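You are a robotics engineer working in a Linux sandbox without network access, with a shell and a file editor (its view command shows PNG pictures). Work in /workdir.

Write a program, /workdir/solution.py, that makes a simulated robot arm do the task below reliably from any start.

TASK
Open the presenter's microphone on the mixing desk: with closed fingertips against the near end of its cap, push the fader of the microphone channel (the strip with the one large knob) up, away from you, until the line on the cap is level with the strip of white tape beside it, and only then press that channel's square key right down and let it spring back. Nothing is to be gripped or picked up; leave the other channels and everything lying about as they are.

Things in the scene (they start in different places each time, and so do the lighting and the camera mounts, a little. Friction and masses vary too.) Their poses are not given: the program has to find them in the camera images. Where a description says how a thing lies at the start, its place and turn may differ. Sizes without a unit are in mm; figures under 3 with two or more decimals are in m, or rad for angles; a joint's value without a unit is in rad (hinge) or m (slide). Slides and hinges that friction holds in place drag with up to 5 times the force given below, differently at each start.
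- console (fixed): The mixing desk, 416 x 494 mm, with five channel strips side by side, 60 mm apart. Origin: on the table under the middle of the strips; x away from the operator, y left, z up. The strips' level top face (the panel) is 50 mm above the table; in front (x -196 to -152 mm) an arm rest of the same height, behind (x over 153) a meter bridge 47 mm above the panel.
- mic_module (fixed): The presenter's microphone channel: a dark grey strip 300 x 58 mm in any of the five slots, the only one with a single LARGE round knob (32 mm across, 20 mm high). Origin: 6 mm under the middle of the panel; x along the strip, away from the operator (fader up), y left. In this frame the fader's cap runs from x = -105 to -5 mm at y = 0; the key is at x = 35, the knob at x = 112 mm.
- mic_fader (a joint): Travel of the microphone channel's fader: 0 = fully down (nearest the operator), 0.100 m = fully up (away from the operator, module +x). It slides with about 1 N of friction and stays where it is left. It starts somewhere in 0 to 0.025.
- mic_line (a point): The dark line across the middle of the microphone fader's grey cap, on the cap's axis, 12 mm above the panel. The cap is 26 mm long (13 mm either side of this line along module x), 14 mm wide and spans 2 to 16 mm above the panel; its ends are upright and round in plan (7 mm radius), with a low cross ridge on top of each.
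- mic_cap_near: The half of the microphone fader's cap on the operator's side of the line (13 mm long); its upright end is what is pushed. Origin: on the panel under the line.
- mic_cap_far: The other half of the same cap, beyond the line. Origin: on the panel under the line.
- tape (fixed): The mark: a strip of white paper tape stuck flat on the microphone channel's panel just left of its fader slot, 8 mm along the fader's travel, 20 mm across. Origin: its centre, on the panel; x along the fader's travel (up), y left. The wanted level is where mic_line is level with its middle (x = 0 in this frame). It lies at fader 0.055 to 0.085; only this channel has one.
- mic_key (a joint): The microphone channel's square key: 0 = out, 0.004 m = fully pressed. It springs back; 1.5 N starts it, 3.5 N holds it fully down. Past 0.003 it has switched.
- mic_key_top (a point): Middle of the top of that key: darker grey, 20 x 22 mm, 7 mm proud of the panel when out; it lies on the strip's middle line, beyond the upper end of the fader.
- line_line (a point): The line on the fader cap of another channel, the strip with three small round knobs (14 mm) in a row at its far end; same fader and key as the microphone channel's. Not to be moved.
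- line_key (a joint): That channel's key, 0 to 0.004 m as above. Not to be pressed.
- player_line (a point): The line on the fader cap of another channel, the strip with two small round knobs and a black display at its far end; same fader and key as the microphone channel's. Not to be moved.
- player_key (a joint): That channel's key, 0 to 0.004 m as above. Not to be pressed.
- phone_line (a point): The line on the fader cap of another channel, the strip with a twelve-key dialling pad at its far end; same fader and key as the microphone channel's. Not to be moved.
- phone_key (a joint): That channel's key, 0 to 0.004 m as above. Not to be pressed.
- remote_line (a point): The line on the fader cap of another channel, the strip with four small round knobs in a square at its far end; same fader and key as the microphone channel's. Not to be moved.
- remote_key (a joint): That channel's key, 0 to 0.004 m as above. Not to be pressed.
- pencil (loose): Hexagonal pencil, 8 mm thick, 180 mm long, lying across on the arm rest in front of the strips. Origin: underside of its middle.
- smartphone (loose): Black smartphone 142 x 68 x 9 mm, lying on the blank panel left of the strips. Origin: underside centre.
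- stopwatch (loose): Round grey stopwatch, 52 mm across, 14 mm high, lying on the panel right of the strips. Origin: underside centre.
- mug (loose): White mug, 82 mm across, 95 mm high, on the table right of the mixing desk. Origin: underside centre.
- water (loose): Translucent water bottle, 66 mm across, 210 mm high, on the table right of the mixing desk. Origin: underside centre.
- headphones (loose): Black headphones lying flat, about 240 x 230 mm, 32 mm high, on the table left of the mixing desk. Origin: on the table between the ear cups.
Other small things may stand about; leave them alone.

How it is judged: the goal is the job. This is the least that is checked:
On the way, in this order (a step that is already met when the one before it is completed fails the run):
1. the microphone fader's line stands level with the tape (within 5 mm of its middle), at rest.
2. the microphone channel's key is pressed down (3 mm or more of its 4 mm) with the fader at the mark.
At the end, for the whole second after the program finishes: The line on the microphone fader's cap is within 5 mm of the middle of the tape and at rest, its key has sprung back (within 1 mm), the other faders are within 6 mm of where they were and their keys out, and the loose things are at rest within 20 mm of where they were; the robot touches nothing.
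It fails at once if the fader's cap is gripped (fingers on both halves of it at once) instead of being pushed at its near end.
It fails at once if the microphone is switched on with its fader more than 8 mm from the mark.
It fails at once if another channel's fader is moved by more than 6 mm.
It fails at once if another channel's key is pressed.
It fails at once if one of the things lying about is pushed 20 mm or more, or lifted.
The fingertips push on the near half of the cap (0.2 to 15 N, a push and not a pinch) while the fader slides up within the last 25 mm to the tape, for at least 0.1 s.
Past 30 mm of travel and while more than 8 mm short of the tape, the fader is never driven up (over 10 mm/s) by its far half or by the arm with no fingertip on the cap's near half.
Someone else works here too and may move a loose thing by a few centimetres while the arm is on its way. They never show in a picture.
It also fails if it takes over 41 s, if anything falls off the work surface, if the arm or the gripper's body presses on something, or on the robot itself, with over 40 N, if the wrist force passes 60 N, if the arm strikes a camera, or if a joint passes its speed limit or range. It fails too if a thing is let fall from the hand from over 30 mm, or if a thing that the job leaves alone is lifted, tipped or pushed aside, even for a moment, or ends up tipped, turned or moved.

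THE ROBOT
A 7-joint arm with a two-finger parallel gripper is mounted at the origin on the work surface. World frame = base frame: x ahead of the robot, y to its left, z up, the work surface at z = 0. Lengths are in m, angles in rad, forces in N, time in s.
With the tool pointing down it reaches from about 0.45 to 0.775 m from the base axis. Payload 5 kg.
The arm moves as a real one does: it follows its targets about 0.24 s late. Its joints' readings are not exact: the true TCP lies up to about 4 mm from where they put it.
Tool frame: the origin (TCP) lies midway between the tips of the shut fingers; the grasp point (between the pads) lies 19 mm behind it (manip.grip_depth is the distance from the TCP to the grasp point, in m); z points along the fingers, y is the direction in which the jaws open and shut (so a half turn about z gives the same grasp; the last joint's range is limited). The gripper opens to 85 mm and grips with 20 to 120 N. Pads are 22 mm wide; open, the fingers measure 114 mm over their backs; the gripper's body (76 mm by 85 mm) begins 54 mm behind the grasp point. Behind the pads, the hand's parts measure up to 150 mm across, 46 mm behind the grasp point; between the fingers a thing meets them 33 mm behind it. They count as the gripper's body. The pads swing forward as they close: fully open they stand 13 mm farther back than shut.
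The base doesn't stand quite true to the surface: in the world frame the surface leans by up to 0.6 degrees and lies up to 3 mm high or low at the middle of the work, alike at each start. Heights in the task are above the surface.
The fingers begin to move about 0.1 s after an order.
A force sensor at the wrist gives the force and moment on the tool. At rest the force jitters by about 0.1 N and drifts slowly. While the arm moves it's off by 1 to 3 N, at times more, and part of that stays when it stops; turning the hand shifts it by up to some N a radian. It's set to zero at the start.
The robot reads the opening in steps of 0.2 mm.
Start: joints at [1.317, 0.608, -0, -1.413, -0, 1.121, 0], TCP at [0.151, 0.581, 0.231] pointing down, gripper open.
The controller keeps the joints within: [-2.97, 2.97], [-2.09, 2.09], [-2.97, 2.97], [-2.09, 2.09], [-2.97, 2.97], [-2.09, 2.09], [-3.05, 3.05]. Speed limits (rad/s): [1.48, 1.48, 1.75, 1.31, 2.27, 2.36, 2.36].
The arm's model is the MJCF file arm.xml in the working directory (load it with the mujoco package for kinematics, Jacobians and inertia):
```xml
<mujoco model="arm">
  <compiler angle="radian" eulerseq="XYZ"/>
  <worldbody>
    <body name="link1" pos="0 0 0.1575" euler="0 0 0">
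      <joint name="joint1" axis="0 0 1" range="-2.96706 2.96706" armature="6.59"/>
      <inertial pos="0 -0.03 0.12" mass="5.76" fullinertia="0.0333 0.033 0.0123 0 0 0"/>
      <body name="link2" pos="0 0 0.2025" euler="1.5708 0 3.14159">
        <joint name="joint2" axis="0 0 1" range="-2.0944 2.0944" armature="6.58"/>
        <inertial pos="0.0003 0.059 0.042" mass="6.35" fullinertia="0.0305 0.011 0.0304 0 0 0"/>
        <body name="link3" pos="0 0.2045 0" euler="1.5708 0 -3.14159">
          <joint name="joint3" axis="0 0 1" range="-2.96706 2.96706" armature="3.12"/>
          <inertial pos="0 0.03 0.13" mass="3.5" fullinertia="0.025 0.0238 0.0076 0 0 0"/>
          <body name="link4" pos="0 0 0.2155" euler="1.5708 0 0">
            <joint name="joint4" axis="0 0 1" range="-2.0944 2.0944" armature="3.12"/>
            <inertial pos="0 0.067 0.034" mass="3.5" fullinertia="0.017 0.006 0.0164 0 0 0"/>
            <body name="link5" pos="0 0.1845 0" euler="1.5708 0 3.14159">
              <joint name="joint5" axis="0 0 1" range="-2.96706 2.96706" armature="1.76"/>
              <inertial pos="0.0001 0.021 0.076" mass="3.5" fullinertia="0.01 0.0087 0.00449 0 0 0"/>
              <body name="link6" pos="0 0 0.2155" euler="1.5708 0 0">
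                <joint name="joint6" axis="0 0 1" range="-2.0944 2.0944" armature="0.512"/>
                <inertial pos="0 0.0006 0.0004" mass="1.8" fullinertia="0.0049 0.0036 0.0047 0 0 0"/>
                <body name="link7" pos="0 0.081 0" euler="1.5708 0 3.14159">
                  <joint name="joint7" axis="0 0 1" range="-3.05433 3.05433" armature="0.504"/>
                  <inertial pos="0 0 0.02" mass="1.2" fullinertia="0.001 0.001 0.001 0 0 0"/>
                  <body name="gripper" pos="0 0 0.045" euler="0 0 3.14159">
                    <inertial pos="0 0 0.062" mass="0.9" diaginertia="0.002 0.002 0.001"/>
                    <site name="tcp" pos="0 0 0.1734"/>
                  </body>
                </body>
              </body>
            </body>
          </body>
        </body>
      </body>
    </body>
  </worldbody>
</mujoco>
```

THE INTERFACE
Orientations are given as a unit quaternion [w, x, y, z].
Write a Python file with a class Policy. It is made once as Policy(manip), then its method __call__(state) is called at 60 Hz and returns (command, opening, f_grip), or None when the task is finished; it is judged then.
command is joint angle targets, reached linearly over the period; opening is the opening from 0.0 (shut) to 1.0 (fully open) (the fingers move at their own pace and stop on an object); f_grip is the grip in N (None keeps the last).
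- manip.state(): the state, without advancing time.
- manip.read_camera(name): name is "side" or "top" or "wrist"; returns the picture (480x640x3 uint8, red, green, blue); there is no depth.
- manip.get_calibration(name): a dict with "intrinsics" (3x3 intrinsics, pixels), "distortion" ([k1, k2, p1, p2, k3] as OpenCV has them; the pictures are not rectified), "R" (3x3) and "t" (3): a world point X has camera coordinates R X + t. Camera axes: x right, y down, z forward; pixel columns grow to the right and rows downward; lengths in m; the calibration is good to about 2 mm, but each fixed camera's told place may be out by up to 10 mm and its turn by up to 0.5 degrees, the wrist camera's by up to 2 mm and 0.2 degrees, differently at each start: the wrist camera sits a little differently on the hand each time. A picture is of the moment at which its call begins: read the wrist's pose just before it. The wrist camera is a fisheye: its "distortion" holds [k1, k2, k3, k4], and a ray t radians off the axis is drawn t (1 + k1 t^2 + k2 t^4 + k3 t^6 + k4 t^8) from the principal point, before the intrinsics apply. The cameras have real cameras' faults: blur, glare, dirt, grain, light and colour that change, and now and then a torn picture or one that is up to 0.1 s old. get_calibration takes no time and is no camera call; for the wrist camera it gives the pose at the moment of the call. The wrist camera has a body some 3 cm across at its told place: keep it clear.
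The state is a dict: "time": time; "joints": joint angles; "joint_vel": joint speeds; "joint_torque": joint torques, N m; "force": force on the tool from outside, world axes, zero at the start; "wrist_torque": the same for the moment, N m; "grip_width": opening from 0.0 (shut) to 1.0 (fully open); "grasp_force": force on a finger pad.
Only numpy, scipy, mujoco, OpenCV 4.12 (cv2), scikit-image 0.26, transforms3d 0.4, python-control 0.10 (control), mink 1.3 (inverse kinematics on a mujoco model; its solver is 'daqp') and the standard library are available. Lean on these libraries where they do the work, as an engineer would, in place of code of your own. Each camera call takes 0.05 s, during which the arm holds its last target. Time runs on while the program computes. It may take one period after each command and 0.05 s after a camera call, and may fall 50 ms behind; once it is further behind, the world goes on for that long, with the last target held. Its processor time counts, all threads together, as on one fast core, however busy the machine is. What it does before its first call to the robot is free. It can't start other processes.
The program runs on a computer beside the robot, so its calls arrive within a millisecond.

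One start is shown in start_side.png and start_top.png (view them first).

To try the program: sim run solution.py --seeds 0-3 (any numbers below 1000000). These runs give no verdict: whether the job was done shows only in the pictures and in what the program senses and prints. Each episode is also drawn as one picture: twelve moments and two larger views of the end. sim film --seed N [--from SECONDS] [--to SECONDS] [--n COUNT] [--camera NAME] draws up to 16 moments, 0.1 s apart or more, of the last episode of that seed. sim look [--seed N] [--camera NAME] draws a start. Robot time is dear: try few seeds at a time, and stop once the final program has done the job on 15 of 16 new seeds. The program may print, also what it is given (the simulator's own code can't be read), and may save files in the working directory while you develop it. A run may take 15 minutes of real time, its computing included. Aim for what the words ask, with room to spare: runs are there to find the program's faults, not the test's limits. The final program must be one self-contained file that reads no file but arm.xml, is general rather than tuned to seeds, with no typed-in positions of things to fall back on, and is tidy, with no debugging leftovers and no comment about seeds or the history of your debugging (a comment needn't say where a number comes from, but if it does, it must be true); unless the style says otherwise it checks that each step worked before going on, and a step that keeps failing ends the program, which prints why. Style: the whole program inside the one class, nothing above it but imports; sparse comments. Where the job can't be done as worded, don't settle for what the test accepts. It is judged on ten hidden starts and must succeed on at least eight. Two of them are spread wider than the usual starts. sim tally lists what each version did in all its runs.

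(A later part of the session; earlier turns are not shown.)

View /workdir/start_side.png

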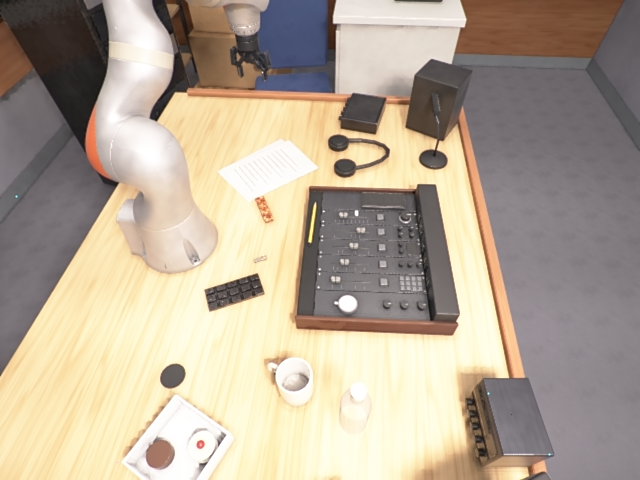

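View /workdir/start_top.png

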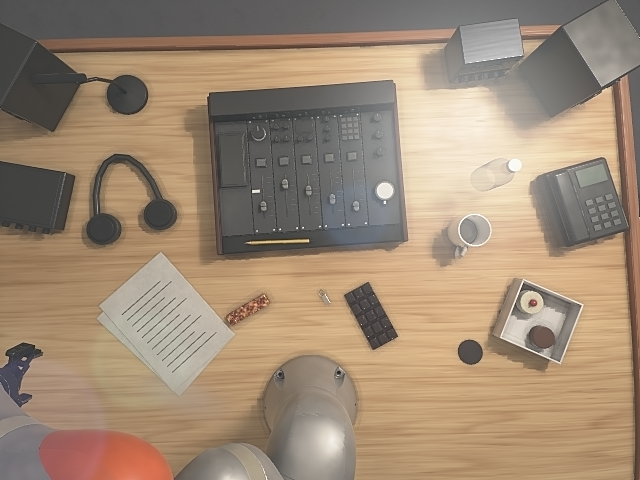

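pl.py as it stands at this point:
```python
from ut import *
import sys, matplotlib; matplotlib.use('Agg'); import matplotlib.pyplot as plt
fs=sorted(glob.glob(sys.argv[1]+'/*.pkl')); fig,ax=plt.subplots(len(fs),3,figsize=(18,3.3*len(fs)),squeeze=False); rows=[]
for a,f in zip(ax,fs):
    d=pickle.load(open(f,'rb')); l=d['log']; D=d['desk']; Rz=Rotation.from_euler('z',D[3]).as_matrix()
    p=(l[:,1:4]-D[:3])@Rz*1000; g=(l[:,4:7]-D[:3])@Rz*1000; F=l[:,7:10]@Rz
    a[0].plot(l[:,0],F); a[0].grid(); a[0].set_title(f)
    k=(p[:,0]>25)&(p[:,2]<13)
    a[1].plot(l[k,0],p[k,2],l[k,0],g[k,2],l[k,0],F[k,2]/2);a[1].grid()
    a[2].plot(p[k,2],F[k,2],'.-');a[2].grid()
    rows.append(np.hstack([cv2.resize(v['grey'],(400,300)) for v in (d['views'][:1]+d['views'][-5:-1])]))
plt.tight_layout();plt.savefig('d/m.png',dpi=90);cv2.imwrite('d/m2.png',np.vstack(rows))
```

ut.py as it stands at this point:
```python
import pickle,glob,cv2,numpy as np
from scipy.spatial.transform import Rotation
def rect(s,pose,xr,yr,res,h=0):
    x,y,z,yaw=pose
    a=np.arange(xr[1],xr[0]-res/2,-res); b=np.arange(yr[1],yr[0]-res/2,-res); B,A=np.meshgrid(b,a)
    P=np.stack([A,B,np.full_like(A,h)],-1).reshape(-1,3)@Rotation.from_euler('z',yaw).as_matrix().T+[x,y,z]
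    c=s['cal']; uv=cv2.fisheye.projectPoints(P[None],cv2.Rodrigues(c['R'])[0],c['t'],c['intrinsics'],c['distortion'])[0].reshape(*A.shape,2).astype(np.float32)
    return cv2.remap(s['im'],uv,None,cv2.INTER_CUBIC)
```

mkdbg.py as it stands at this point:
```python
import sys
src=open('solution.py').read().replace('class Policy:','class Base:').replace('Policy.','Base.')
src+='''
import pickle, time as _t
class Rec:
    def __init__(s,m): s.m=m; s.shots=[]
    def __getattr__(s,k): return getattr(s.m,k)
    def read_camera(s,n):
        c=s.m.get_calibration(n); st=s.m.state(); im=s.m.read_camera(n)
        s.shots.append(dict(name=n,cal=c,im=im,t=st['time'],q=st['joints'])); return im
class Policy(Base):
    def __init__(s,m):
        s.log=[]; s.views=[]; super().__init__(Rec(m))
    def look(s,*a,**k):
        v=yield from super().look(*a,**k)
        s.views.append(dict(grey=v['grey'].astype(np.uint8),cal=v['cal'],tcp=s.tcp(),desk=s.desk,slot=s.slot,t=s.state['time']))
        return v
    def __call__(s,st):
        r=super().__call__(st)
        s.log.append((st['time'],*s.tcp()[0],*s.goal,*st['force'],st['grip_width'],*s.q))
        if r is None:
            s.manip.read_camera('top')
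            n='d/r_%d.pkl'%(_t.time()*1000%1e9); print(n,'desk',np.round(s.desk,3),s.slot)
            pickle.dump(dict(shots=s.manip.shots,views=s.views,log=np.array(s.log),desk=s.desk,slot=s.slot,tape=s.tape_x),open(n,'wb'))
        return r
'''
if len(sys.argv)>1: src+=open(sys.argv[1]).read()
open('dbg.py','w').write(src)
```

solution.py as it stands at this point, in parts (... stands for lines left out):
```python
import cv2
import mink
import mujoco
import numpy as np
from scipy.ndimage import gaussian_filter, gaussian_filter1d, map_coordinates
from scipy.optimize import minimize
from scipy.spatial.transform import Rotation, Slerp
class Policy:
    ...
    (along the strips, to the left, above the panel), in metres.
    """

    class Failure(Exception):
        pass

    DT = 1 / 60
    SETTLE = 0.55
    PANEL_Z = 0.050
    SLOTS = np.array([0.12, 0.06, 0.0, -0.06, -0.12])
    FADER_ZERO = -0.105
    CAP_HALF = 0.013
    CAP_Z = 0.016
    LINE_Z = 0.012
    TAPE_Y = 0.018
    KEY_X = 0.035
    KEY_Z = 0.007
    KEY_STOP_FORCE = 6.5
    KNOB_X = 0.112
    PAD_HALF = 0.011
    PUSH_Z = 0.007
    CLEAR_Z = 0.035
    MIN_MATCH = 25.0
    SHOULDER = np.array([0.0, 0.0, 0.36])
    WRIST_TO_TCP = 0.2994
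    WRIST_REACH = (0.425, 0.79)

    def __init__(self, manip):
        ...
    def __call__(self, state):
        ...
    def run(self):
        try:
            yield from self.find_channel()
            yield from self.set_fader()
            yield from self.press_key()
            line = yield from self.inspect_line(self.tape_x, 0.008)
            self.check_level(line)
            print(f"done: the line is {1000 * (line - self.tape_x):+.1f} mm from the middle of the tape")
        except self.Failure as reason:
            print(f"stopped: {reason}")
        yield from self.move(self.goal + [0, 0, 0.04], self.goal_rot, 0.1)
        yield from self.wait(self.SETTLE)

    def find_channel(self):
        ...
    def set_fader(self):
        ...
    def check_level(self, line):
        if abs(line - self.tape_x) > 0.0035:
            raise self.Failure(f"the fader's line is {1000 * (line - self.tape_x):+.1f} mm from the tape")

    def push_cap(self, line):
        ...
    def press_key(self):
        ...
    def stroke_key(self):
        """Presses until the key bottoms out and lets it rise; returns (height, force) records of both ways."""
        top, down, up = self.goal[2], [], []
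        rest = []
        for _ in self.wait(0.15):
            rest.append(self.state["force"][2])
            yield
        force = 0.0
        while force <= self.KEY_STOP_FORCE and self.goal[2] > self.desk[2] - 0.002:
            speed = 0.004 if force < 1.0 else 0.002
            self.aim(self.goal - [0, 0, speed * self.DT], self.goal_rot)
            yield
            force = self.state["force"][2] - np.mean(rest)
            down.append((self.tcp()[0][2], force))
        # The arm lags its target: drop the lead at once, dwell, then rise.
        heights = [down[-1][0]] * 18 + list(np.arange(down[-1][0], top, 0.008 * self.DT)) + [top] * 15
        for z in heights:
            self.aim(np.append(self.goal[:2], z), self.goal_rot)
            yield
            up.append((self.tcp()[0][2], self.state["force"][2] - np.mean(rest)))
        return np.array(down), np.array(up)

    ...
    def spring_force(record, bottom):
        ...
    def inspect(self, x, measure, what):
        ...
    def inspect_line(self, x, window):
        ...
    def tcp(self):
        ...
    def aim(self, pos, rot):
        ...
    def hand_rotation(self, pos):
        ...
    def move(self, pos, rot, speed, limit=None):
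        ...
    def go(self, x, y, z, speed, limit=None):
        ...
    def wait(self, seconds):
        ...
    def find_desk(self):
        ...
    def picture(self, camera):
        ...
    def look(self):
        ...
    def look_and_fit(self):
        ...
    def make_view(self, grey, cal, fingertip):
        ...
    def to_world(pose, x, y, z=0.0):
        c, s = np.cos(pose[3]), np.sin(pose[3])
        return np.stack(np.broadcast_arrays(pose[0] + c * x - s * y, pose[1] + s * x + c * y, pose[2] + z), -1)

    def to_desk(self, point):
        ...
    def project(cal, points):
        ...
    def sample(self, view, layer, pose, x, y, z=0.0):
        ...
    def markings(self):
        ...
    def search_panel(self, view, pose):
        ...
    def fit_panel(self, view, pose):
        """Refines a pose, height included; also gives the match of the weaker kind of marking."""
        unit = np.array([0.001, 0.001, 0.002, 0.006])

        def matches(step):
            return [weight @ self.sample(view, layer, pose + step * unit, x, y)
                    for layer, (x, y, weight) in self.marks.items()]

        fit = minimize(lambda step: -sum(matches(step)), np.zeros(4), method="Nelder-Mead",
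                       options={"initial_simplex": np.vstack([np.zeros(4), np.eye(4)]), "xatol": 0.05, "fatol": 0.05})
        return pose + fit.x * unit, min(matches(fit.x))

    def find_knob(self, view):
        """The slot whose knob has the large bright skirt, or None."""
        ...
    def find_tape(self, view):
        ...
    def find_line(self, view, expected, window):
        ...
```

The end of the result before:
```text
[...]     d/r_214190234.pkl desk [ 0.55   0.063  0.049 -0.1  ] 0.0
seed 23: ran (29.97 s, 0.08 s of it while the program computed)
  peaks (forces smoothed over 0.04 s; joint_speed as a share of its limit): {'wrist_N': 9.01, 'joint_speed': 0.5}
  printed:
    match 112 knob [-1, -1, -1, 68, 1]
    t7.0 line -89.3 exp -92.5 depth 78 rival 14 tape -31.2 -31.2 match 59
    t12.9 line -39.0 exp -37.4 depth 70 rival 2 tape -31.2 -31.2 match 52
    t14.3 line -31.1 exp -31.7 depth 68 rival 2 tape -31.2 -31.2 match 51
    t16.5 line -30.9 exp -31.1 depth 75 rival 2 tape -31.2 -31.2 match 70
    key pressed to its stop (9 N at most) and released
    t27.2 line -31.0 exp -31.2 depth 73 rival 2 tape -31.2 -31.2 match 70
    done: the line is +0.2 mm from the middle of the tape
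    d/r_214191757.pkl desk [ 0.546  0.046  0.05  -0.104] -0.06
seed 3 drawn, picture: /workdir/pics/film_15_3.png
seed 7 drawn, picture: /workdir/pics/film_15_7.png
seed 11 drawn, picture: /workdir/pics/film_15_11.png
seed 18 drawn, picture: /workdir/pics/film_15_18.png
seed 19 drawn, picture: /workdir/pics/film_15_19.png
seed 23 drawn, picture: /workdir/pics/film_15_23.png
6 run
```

```bash
cd /workdir; mkdir -p d/c; mv d/r_*.pkl d/c; python pl.py d/c; python - <<'E'
from ut import *
rows=[]
for f in sorted(glob.glob('d/c/*.pkl')+glob.glob('d/b/*.pkl')):
    d=pickle.load(open(f,'rb')); t=[s for s in d['shots'] if s['name']=='top']; w=[s for s in d['shots'] if s['name']=='wrist']
    print(f,d['log'][d['log'][:,0]>5,10].max(), abs(d['log'][:,14]).max())
    rows.append(np.vstack([t[0]['im'][20:320,60:560],t[-1]['im'][20:320,60:560]]))
cv2.imwrite('d/m3.png',np.vstack([np.hstack(rows[i*3:i*3+3]) for i in range(3)])[...,::-1])
E
```

View /workdir/d/m.png

View /workdir/d/m2.png

View /workdir/d/m3.png

```text
d/b/r_213888997.pkl 0.0 1.9979962637269588
d/b/r_213891503.pkl 0.0 2.0473056222446933
d/b/r_213893309.pkl 0.0 1.7605589531832415
d/c/r_214147650.pkl 0.0 2.0419555888026215
d/c/r_214150209.pkl 0.0 1.8359543441173507
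d/c/r_214150660.pkl 0.0 1.79657622028455
d/c/r_214151332.pkl 0.0 1.7504551399593178
d/c/r_214190234.pkl 0.0 2.04847155241764
d/c/r_214191757.pkl 0.0 2.0490807732414105
```

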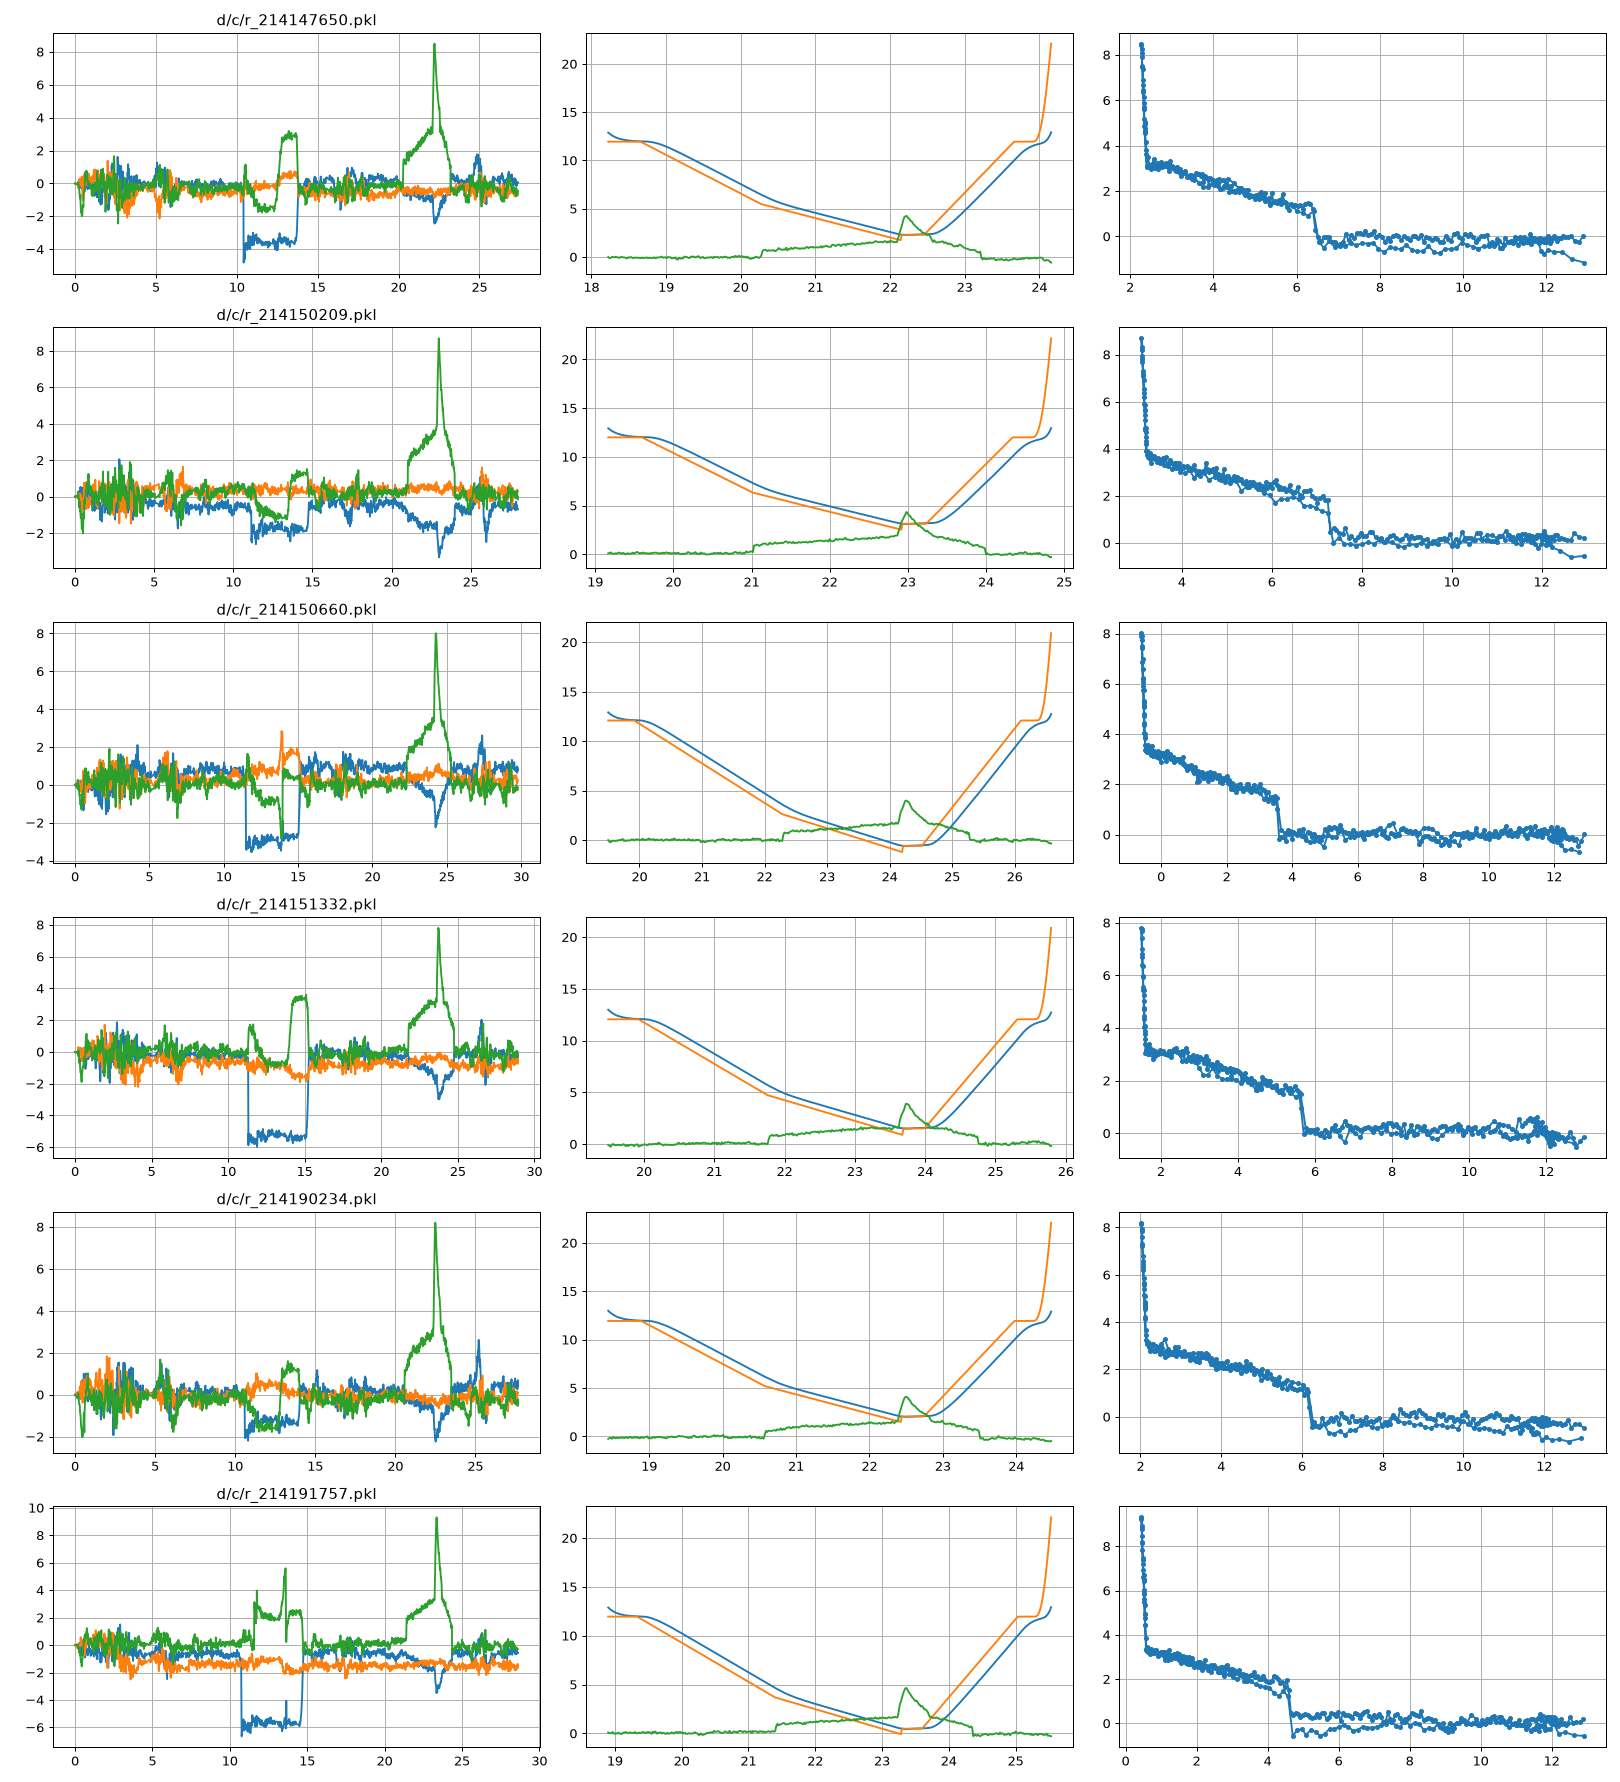

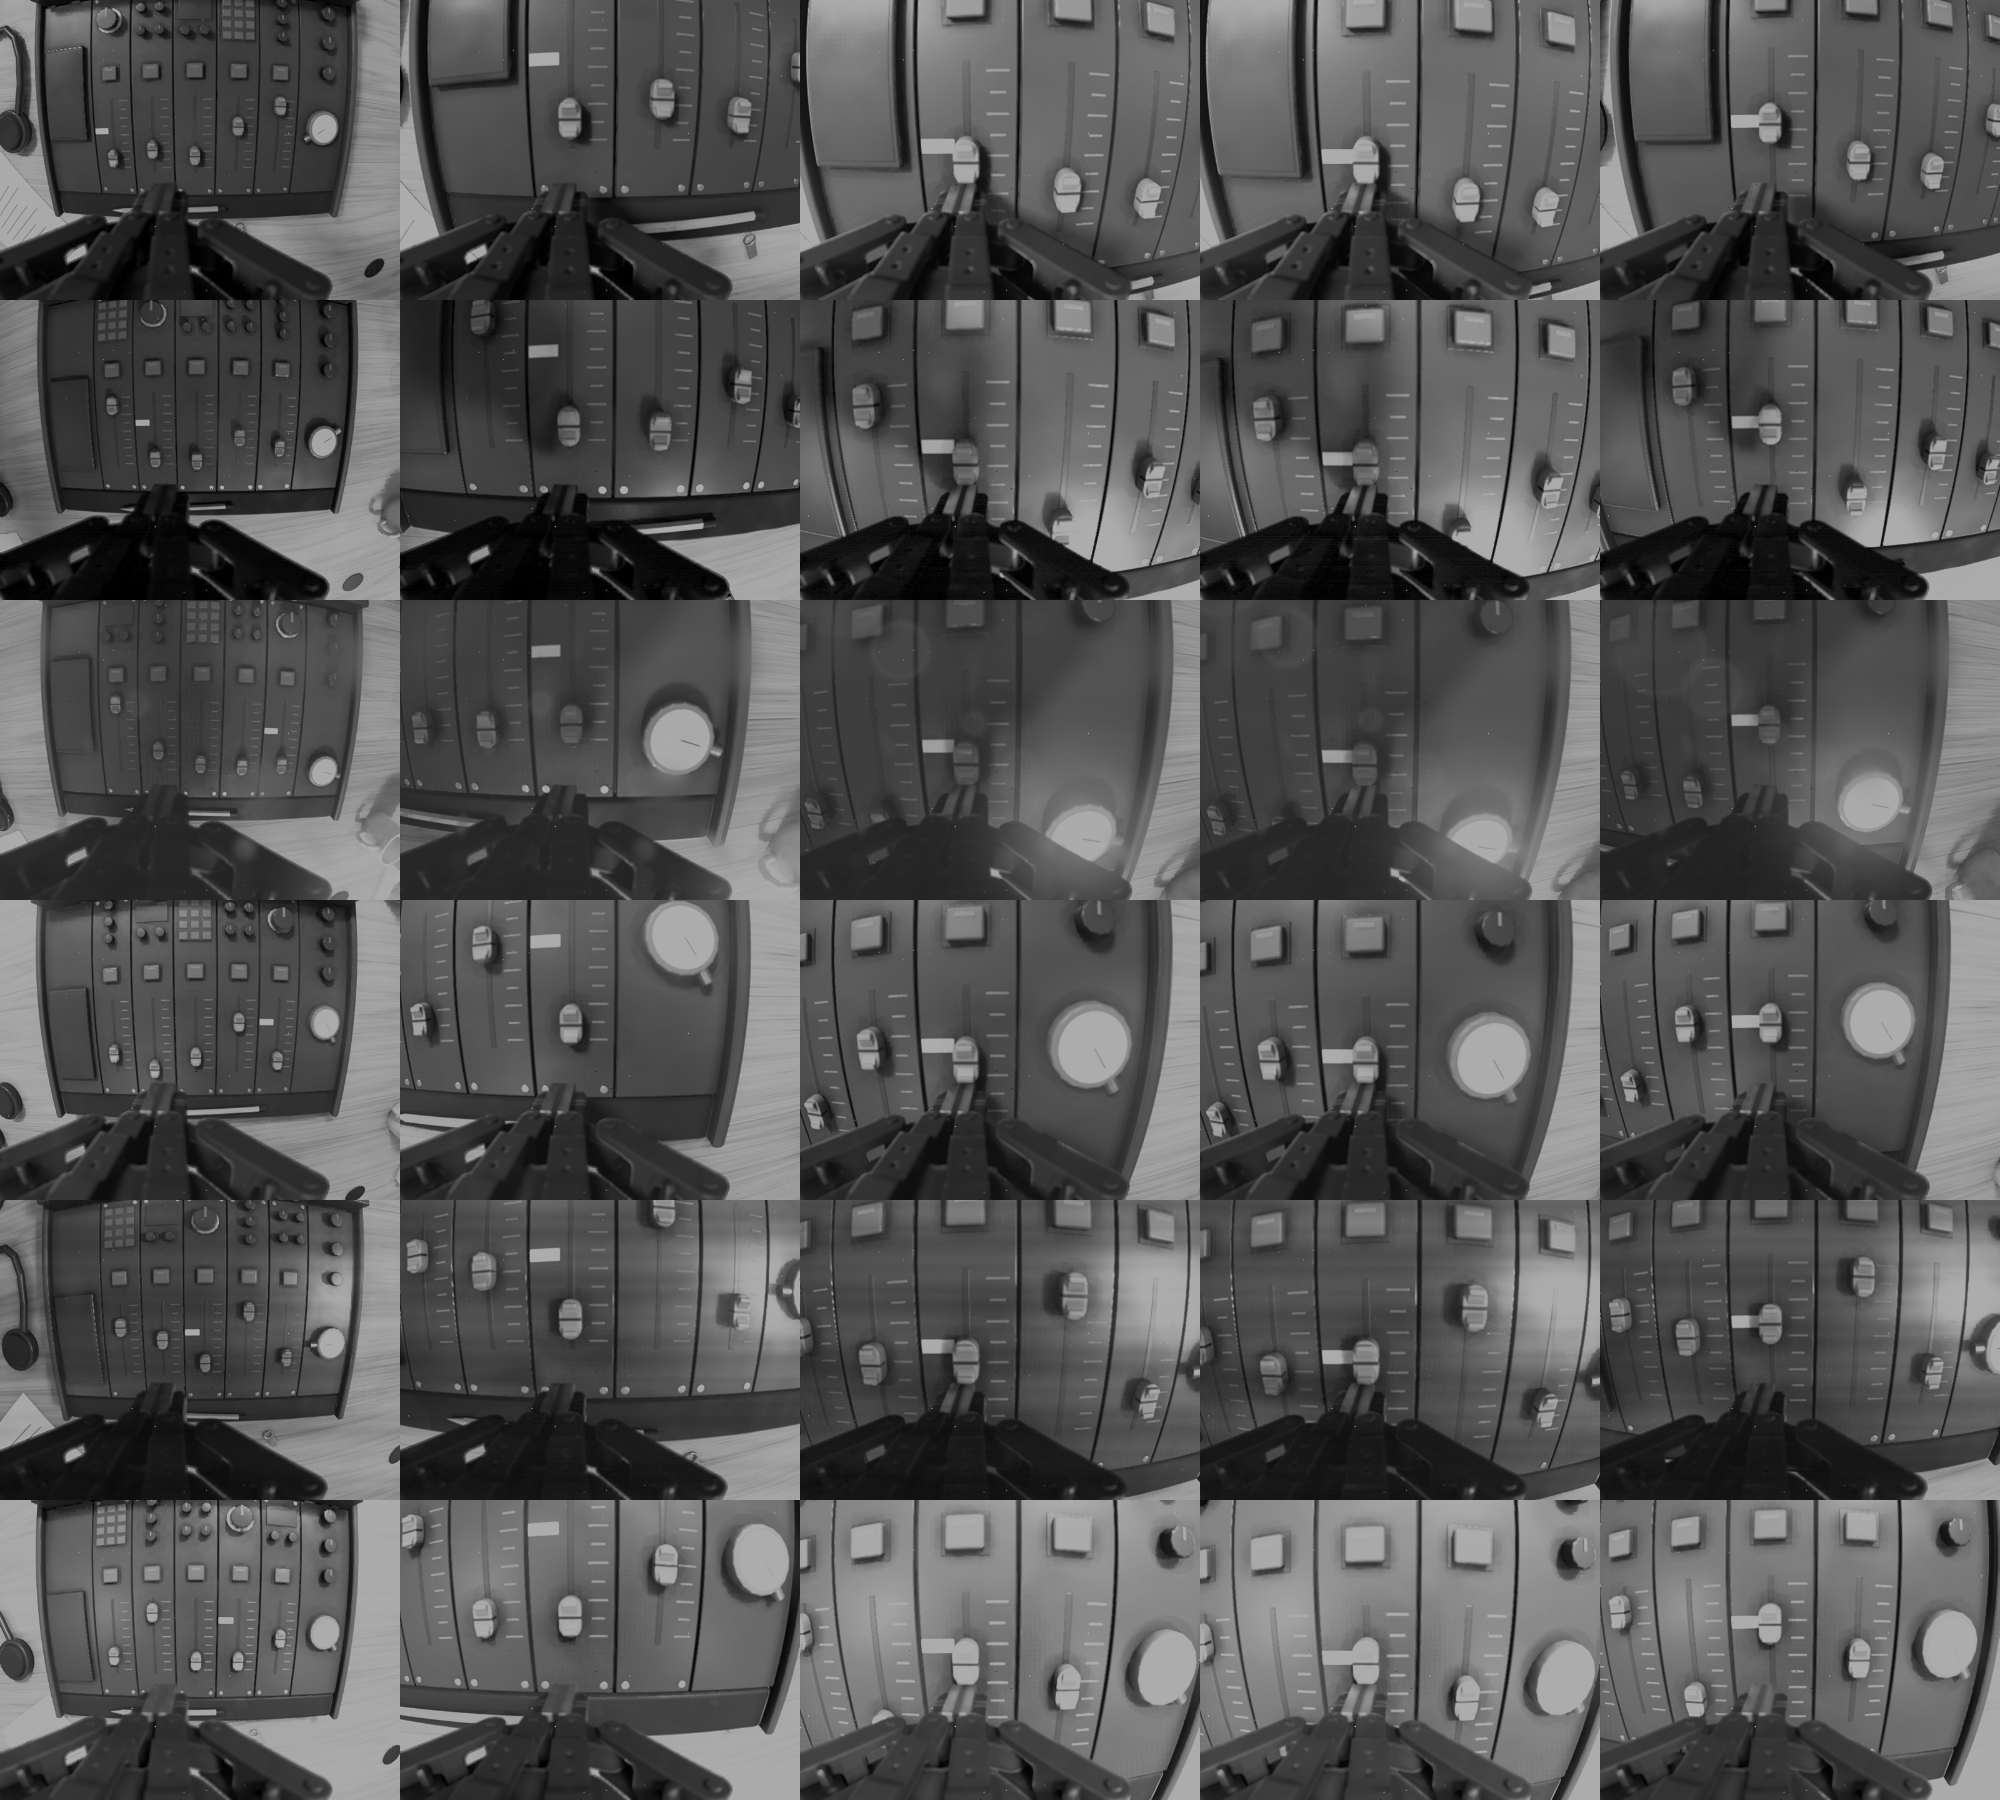

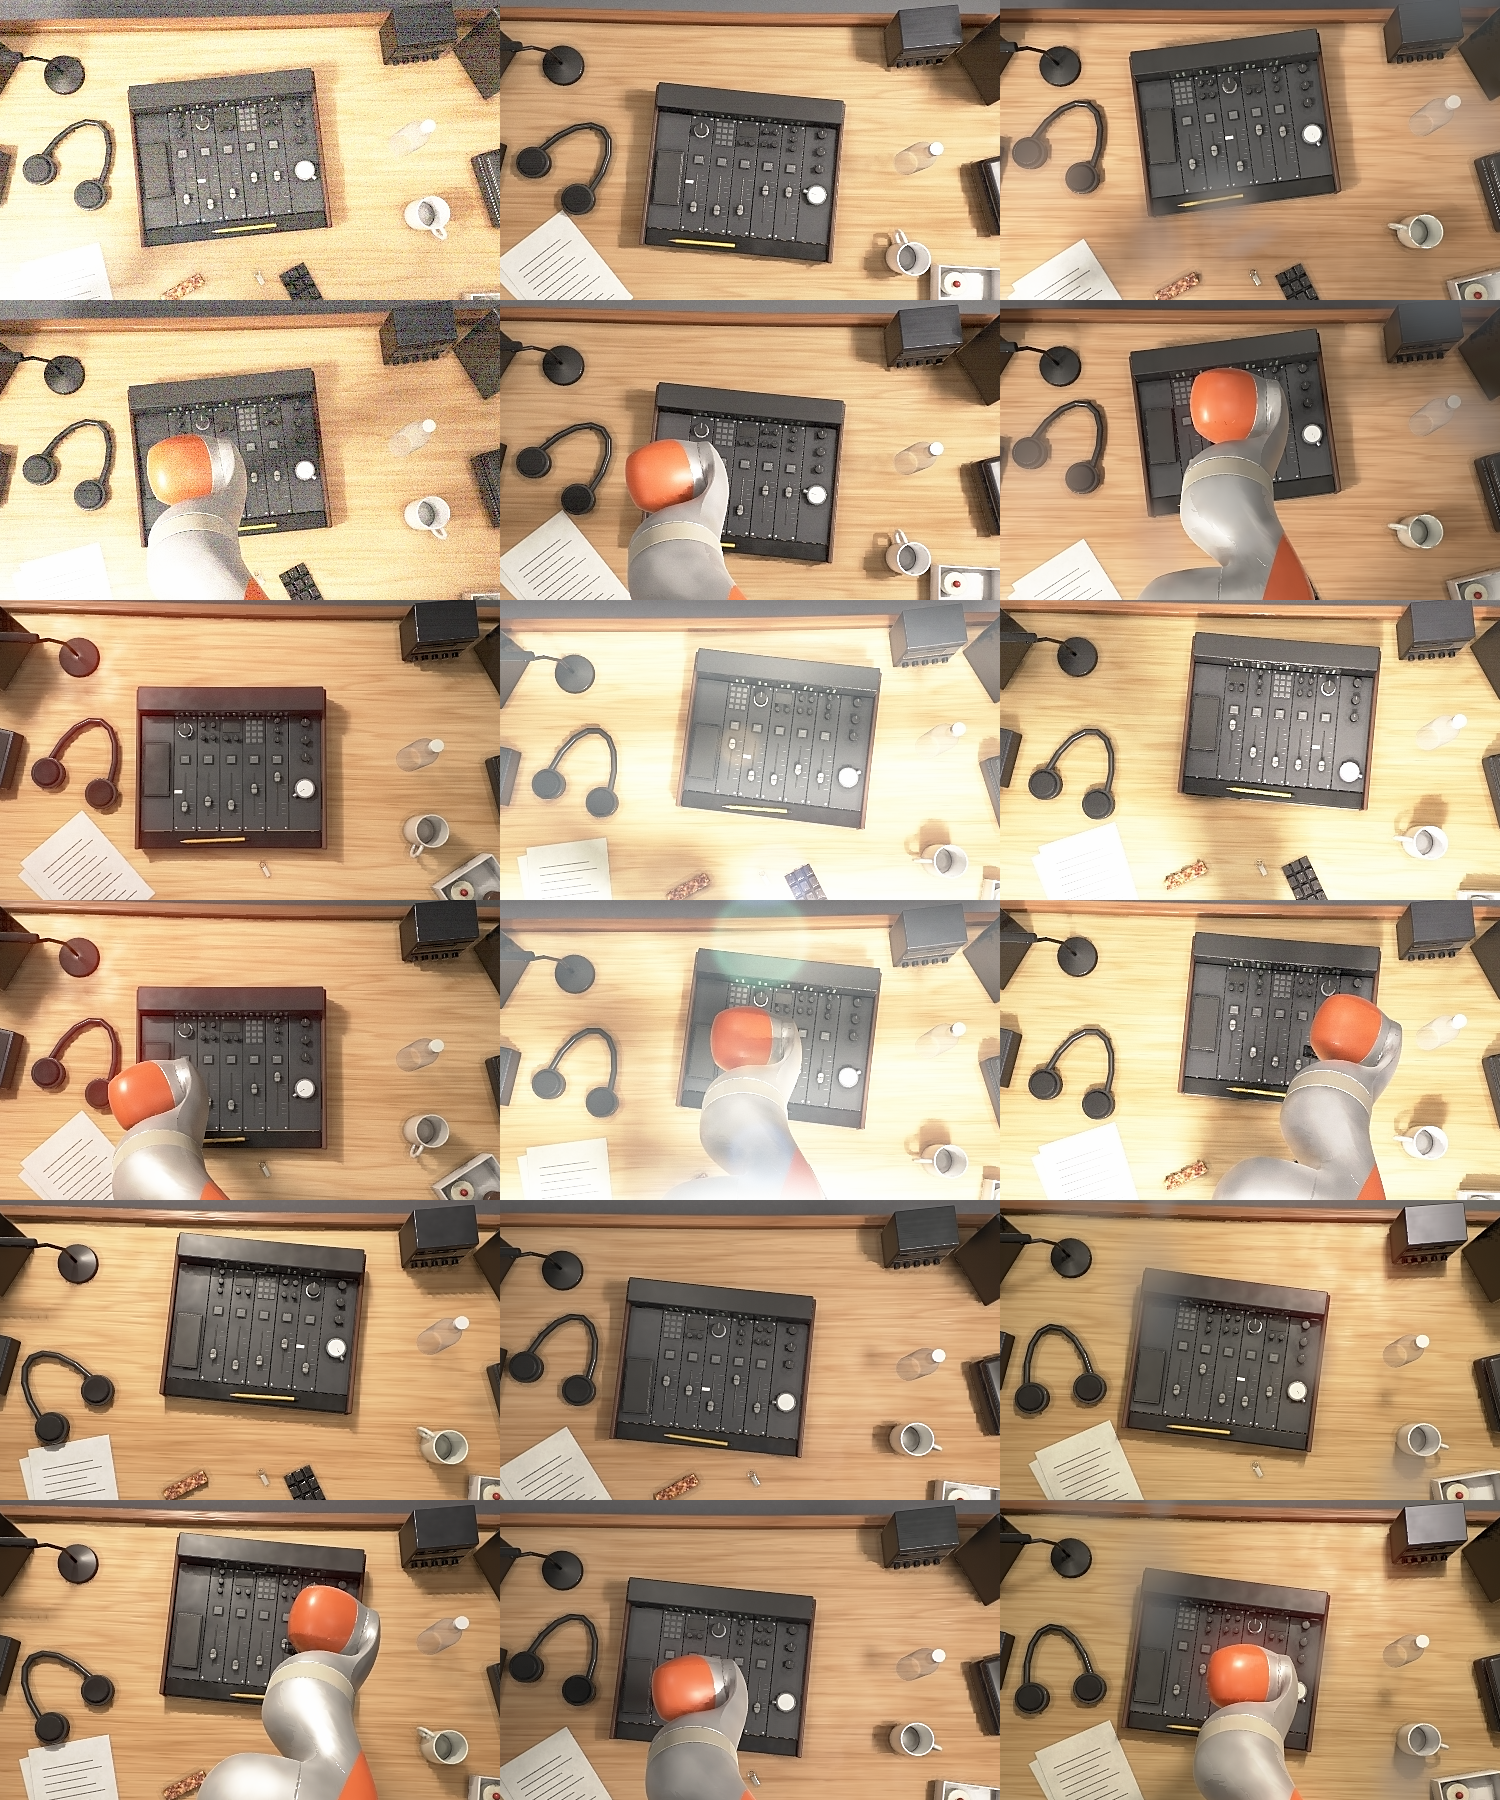

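```bash
cd /workdir; python - <<'E'
s=open('solution.py').read()
s=s.replace('''        return np.stack(np.broadcast_arrays(pose[0] + c * x - s * y, pose[1] + s * x + c * y, pose[2] + z), -1)''',
'''        panel = pose[2] + pose[4] * x + pose[5] * y
        return np.stack(np.broadcast_arrays(pose[0] + c * x - s * y, pose[1] + s * x + c * y, panel + z), -1)''')
open('s6.py','w').write(s)
E
cat > t3.py <<'E'
from ut import *
from s6 import Policy
from scipy.optimize import minimize
import time
np.set_printoptions(precision=1,suppress=True,linewidth=200)
class M:
    def state(s): return {'joints':np.zeros(7)}
P=Policy(M())
def fit(v,pose,n):
    unit=np.array([.001,.001,.002,.006,.015,.015]); E=np.eye(6)[:n]
    f=lambda d:-sum(w@P.sample(v,L,pose+d@E*unit,x,y) for L,(x,y,w) in P.marks.items())
    r=minimize(f,np.zeros(n),method='Nelder-Mead',options={"initial_simplex": np.vstack([np.zeros(n), np.eye(n)]), "xatol": 0.03, "fatol": 0.02})
    return pose+r.x@E*unit,r.nfev
for f in sorted(glob.glob('d/[bc]/*.pkl')):
    d=pickle.load(open(f,'rb')); l=d['log']; D=d['desk']; Rz=Rotation.from_euler('z',D[3]).as_matrix(); p=(l[:,1:4]-D[:3])@Rz
    k=np.where((p[:,0]>.03)&(p[:,2]<.0115))[0]; F=l[k,9]-l[k[:15],9].mean(); zc=l[k[np.argmax(F>1)],3]
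    print(f,d['slot'],D[:2]*1000); o={4:[],6:[]}; sl=[]
    for w in d['views']:
        q,R=w['tcp']; v=P.make_view(w['grey'].astype(np.float32),w['cal'],q+.011*R[:,0])
        for n in (4,6):
            pose,ne=fit(v,np.r_[D,0,0],n); o[n].append((zc-P.to_world(pose,.035,d['slot'],.007)[2])*1000)
        sl.append(pose[4:]*1000)
    print('  4',np.array(o[4]),' 6',np.array(o[6]),'slopes',np.array(sl).T.tolist().__class__(map(str,np.array(sl).T)),ne)
E
python t3.py
```

```text
d/b/r_213888997.pkl 0.06 [574.7  29.2]
  4 [-0.6  0.  -1.1 -1.  -0.8 -0.7 -0.4]  6 [-0.9 -0.8 -1.6 -1.1 -1.  -1.  -1.3] slopes ['[-1.2  0.3  1.4  0.8 -0.1 -0.7  0.7]', '[4.9 5.9 6.7 3.6 6.7 6.5 6.6]'] 113
d/b/r_213891503.pkl 0.12 [531.   -8.5]
  4 [-1.3 -0.3 -1.2 -0.6 -0.5 -0.5 -0.5]  6 [-1.9 -1.6 -0.6 -0.2 -0.1 -0.4 -0.5] slopes ['[-2.8 -5.8 -4.  -5.1 -6.3 -8.  -6. ]', '[ 6.4  7.3 -1.8 -1.  -0.9  2.   1.8]'] 103
d/b/r_213893309.pkl 0.0 [654.3   9.3]
  4 [-0.9  0.1 -1.3 -0.6 -0.4 -0.8 -1. ]  6 [-0.8 -0.7 -1.5 -0.7 -0.7 -0.8 -0.9] slopes ['[-2.9  1.   0.7 -3.5 -1.4 -2.9 -2.4]', '[ 9.2 10.6  9.6 10.2  9.1 10.4  8.9]'] 97
d/c/r_214147650.pkl 0.12 [522.8  53.5]
  4 [-0.8 -0.9 -0.4 -0.3 -0.6 -0.6]  6 [-1.3 -0.7 -0.2 -0.1 -0.2 -0.7] slopes ['[-5.6 -5.3 -8.  -8.2 -8.4 -3.3]', '[5.3 3.3 3.8 3.1 3.7 5.1]'] 121
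d/c/r_214150209.pkl 0.06 [623.5 -80.7]
  4 [ 0.2 -0.2  0.3  0.4  0.2  0.2]  6 [ 0.5 -0.1  0.5  0.5  0.4  0.4] slopes ['[-8.  -1.2 -4.9 -4.9 -5.5 -6.3]', '[3.  2.1 2.8 3.2 2.8 3. ]'] 123
d/c/r_214150660.pkl -0.12 [644.  -78.2]
  4 [-2.3 -3.3 -3.4 -3.2 -3.6 -3.5]  6 [-1.7 -2.6 -3.1 -2.6 -3.6 -2.8] slopes ['[-3.8 -5.2 -1.9 -2.4 -0.4  0. ]', '[ 4.   5.6  4.1  6.4 -0.3  4.8]'] 154
d/c/r_214151332.pkl -0.12 [657.6 -28.9]
  4 [-1.4 -1.5 -0.9 -0.7 -1.4 -1.3]  6 [-0.7 -0.3  0.2  0.4  0.5  0.1] slopes ['[-6.5 -4.1 -5.5 -7.2 -7.9 -8.2]', '[ 3.4  7.4 10.6 10.7 10.4  6.1]'] 189
d/c/r_214190234.pkl 0.0 [549.9  63.5]
  4 [-0.6 -1.1 -0.4 -0.3 -0.8 -0.9]  6 [-0.5 -1.  -0.3 -0.2 -0.4 -0.5] slopes ['[-1.5 -0.3 -4.2 -4.9 -4.1 -4. ]', '[8.5 5.8 4.9 6.  5.7 5.4]'] 166
d/c/r_214191757.pkl -0.06 [545.9  45.6]
  4 [-2.2 -2.8 -2.1 -2.  -2.5 -2.4]  6 [-1.6 -2.3 -1.9 -1.1 -1.7 -1.5] slopes ['[-7.2 -2.2 -4.  -7.3 -5.6 -5.5]', '[ 6.8  4.5  3.6 16.7  6.8  8. ]'] 173
```

```bash
cd /workdir; python - <<'E'
s=open('solution.py').read()
s=s.replace("PUSH_Z = 0.007","PUSH_Z = 0.0045").replace("self.desk[2] - 0.002","self.desk[2] - 0.005")
s=s.replace('''            line = yield from self.inspect_line(self.tape_x, 0.008)
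            self.check_level(line)
            print(f"done: the line is {1000 * (line - self.tape_x):+.1f} mm from the middle of the tape")
''','''            if self.state["time"] < self.LAST_LOOK_TIME:
                self.check_level((yield from self.inspect_line(self.tape_x, 0.008)))
            print("done")
''')
s=s.replace('''        if abs(line - self.tape_x) > 0.0035:
            raise self.Failure(f"the fader's line is {1000 * (line - self.tape_x):+.1f} mm from the tape")
''','''        print(f"the fader's line is {1000 * (line - self.tape_x):+.1f} mm from the middle of the tape")
        if abs(line - self.tape_x) > 0.0035:
            raise self.Failure("the fader is not level with the tape")
''')
s=s.replace("    SETTLE = 0.55\n","    SETTLE = 0.55\n    LAST_LOOK_TIME = 30.0\n")
s=s.replace('''        top, down, up = self.goal[2], [], []
        rest = []
''','''        top, rest, down, up = self.goal[2], [], [], []
''')
open('solution.py','w').write(s)
E
cat > kin.py <<'E'
import numpy as np, itertools
from solution import Policy
lim=np.array([1.48,1.48,1.75,1.31,2.27,2.36,2.36]); q0=np.array([1.317,.608,0,-1.413,0,1.121,0])
class M:
    def state(s): return {'joints':q0,'force':np.zeros(3)}
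for x,y,yaw,slot in itertools.product((.47,.72),(-.17,0,.17),(-.3,.3),(-.12,.12)):
    P=Policy(M()); P.desk=np.array([x,y,.05,yaw]); Q=[]; E=[]
    def g():
        yield from P.move(P.goal+[0,0,.06],P.goal_rot,.2)
        for a in [(-.035,.02,.22,.38),(-.035,.13,.22,.38),(-.035,-.09,.22,.38),(-.1325,slot,.035,.25),(-.1675,slot,.06,.25),(-.135,slot,.0045,.06),(-.045,slot,.0045,.05),(.035,slot,.035,.15),(.035,slot,0,.06)]:
            yield from P.go(*a)
    for _ in g():
        Q.append(P.q.copy()); P.state['joints']=P.q; E.append(np.linalg.norm(P.tcp()[0]-P.goal))
    Q=np.array(Q); print(x,y,yaw,slot,'speed %.2f'%(abs(np.diff(Q,axis=0))*60/lim).max(),'q',abs(Q).max(0).round(2),'err mm %.2f'%(max(E)*1e3))
E
python kin.py
cp extra.py extra2.py; cat >> extra2.py <<'E'
    n_k=0; n_t=0; n_l=0
    def find_knob(s,view):
        r=Base.find_knob(s,view); s.n_k+=1; print('knob',r,s.m_); return r if s.n_k>1 else None
    def find_tape(s,view):
        r=Base.find_tape(s,view); s.n_t+=1; return r if s.n_t>1 else None
    _fl=find_line
    def find_line(s,v,e,w):
        r=s._fl(v,e,w); s.n_l+=1; return r if s.n_l>5 or s.n_l==4 else None
E
python mkdbg.py extra2.py; sim run dbg.py --seeds 23,18
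```

```text
0.47 -0.17 -0.3 -0.12 speed 0.70 q [1.32 0.79 0.   2.07 0.1  1.25 0.31] err mm 0.00
0.47 -0.17 -0.3 0.12 speed 0.70 q [1.32 0.77 0.   2.07 0.08 1.25 0.24] err mm 0.00
0.47 -0.17 0.3 -0.12 speed 0.73 q [1.32 0.87 0.   2.09 0.   1.25 1.07] err mm 1.35
0.47 -0.17 0.3 0.12 speed 0.73 q [1.32 0.67 0.   2.09 0.26 1.25 0.82] err mm 1.35
0.47 0 -0.3 -0.12 speed 0.55 q [1.32 0.69 0.   2.05 0.02 1.25 0.58] err mm 0.00
0.47 0 -0.3 0.12 speed 0.55 q [1.32 0.78 0.   2.07 0.17 1.25 0.59] err mm 0.00
0.47 0 0.3 -0.12 speed 0.62 q [1.32 0.78 0.   2.05 0.17 1.25 0.59] err mm 0.00
0.47 0 0.3 0.12 speed 0.62 q [1.32 0.69 0.   2.05 0.07 1.25 0.51] err mm 0.00
0.47 0.17 -0.3 -0.12 speed 0.67 q [1.32 0.67 0.   2.05 0.26 1.25 0.87] err mm 0.00
0.47 0.17 -0.3 0.12 speed 0.67 q [1.32 0.87 0.   1.95 0.   1.25 1.07] err mm 0.00
0.47 0.17 0.3 -0.12 speed 0.55 q [1.32 0.77 0.   2.05 0.08 1.25 0.32] err mm 0.00
0.47 0.17 0.3 0.12 speed 0.55 q [1.32 0.79 0.   2.05 0.1  1.25 0.32] err mm 0.00
0.72 -0.17 -0.3 -0.12 speed 0.61 q [1.32 1.26 0.   1.77 0.   1.44 0.25] err mm 0.00
0.72 -0.17 -0.3 0.12 speed 0.61 q [1.32 1.3  0.   1.77 0.   1.44 0.29] err mm 0.00
0.72 -0.17 0.3 -0.12 speed 0.86 q [1.32 1.31 0.   1.8  0.15 1.56 0.81] err mm 0.00
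0.72 -0.17 0.3 0.12 speed 0.86 q [1.32 1.1  0.   1.8  0.   1.56 0.66] err mm 0.00
0.72 0 -0.3 -0.12 speed 0.69 q [1.32 1.12 0.   1.73 0.   1.47 0.48] err mm 0.00
0.72 0 -0.3 0.12 speed 0.69 q [1.32 1.3  0.   1.64 0.02 1.47 0.57] err mm 0.00
0.72 0 0.3 -0.12 speed 0.54 q [1.32 1.3  0.   1.67 0.02 1.43 0.57] err mm 0.00
0.72 0 0.3 0.12 speed 0.53 q [1.32 1.12 0.   1.73 0.   1.43 0.43] err mm 0.00
0.72 0.17 -0.3 -0.12 speed 0.75 q [1.32 1.1  0.   1.71 0.08 1.46 0.73] err mm 0.00
0.72 0.17 -0.3 0.12 speed 0.75 q [1.32 1.31 0.   1.48 0.15 1.46 0.81] err mm 0.00
0.72 0.17 0.3 -0.12 speed 0.61 q [1.32 1.3  0.   1.51 0.   1.42 0.29] err mm 0.00
0.72 0.17 0.3 0.12 speed 0.61 q [1.32 1.26 0.   1.58 0.   1.42 0.2 ] err mm 0.00
seed 23: ran (36.33 s, 0.2 s of it while the program computed)
  peaks (forces smoothed over 0.04 s; joint_speed as a share of its limit): {'wrist_N': 8.71, 'joint_speed': 0.5}
  printed:
    knob -0.06 112.25464612074575
    knob -0.06 112.30767990776803
    t9.8 line -89.3 exp -92.5 depth 76 rival 15 tape -31.2 -31.2 match 59
    t11.1 line -89.3 exp -92.5 depth 64 rival 10 tape -31.2 -31.2 match 97
    t12.5 line -89.3 exp -92.5 depth 71 rival 6 tape None -31.2 match 52
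    t13.8 line -89.1 exp -92.5 depth 73 rival 7 tape -31.2 -31.2 match 117
    t20.7 line -38.5 exp -37.7 depth 72 rival 2 tape -31.2 -31.2 match 51
    t22.1 line -32.4 exp -31.6 depth 70 rival 2 tape -31.2 -31.2 match 52
    t24.3 line -32.2 exp -32.4 depth 75 rival 3 tape -31.2 -31.2 match 70
    the fader's line is -0.9 mm from the middle of the tape
    key pressed to its stop (9 N at most) and released
    done
    d/r_214343386.pkl desk [ 0.546  0.045  0.05  -0.105] -0.06
seed 18: ran (37.41 s, 0.17 s of it while the program computed)
  peaks (forces smoothed over 0.04 s; joint_speed as a share of its limit): {'wrist_N': 7.82, 'joint_speed': 0.54}
  printed:
    knob -0.12 108.02279514513793
    knob -0.12 102.24701442272635
    t10.7 line -92.1 exp -92.5 depth 24 rival 8 tape -43.0 -43.2 match 44
    t12.0 line -92.3 exp -92.5 depth 46 rival 14 tape -43.2 -43.2 match 73
    t13.3 line -92.1 exp -92.5 depth 19 rival 4 tape -43.2 -43.2 match 46
    t14.7 line -91.9 exp -92.5 depth 28 rival 12 tape -43.2 -43.2 match 112
    t21.3 line -50.3 exp -49.7 depth 27 rival 4 tape -43.2 -43.2 match 36
    t22.6 line -44.4 exp -43.6 depth 28 rival 4 tape -43.2 -43.2 match 35
    t24.8 line -44.2 exp -44.4 depth 21 rival 9 tape -43.2 -43.2 match 53
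    the fader's line is -1.0 mm from the middle of the tape
    key pressed to its stop (8 N at most) and released
    done
    d/r_214343341.pkl desk [ 0.644 -0.078  0.05  -0.069] -0.12
seed 18 drawn, picture: /workdir/pics/film_17_18.png
seed 23 drawn, picture: /workdir/pics/film_17_23.png
2 run
```

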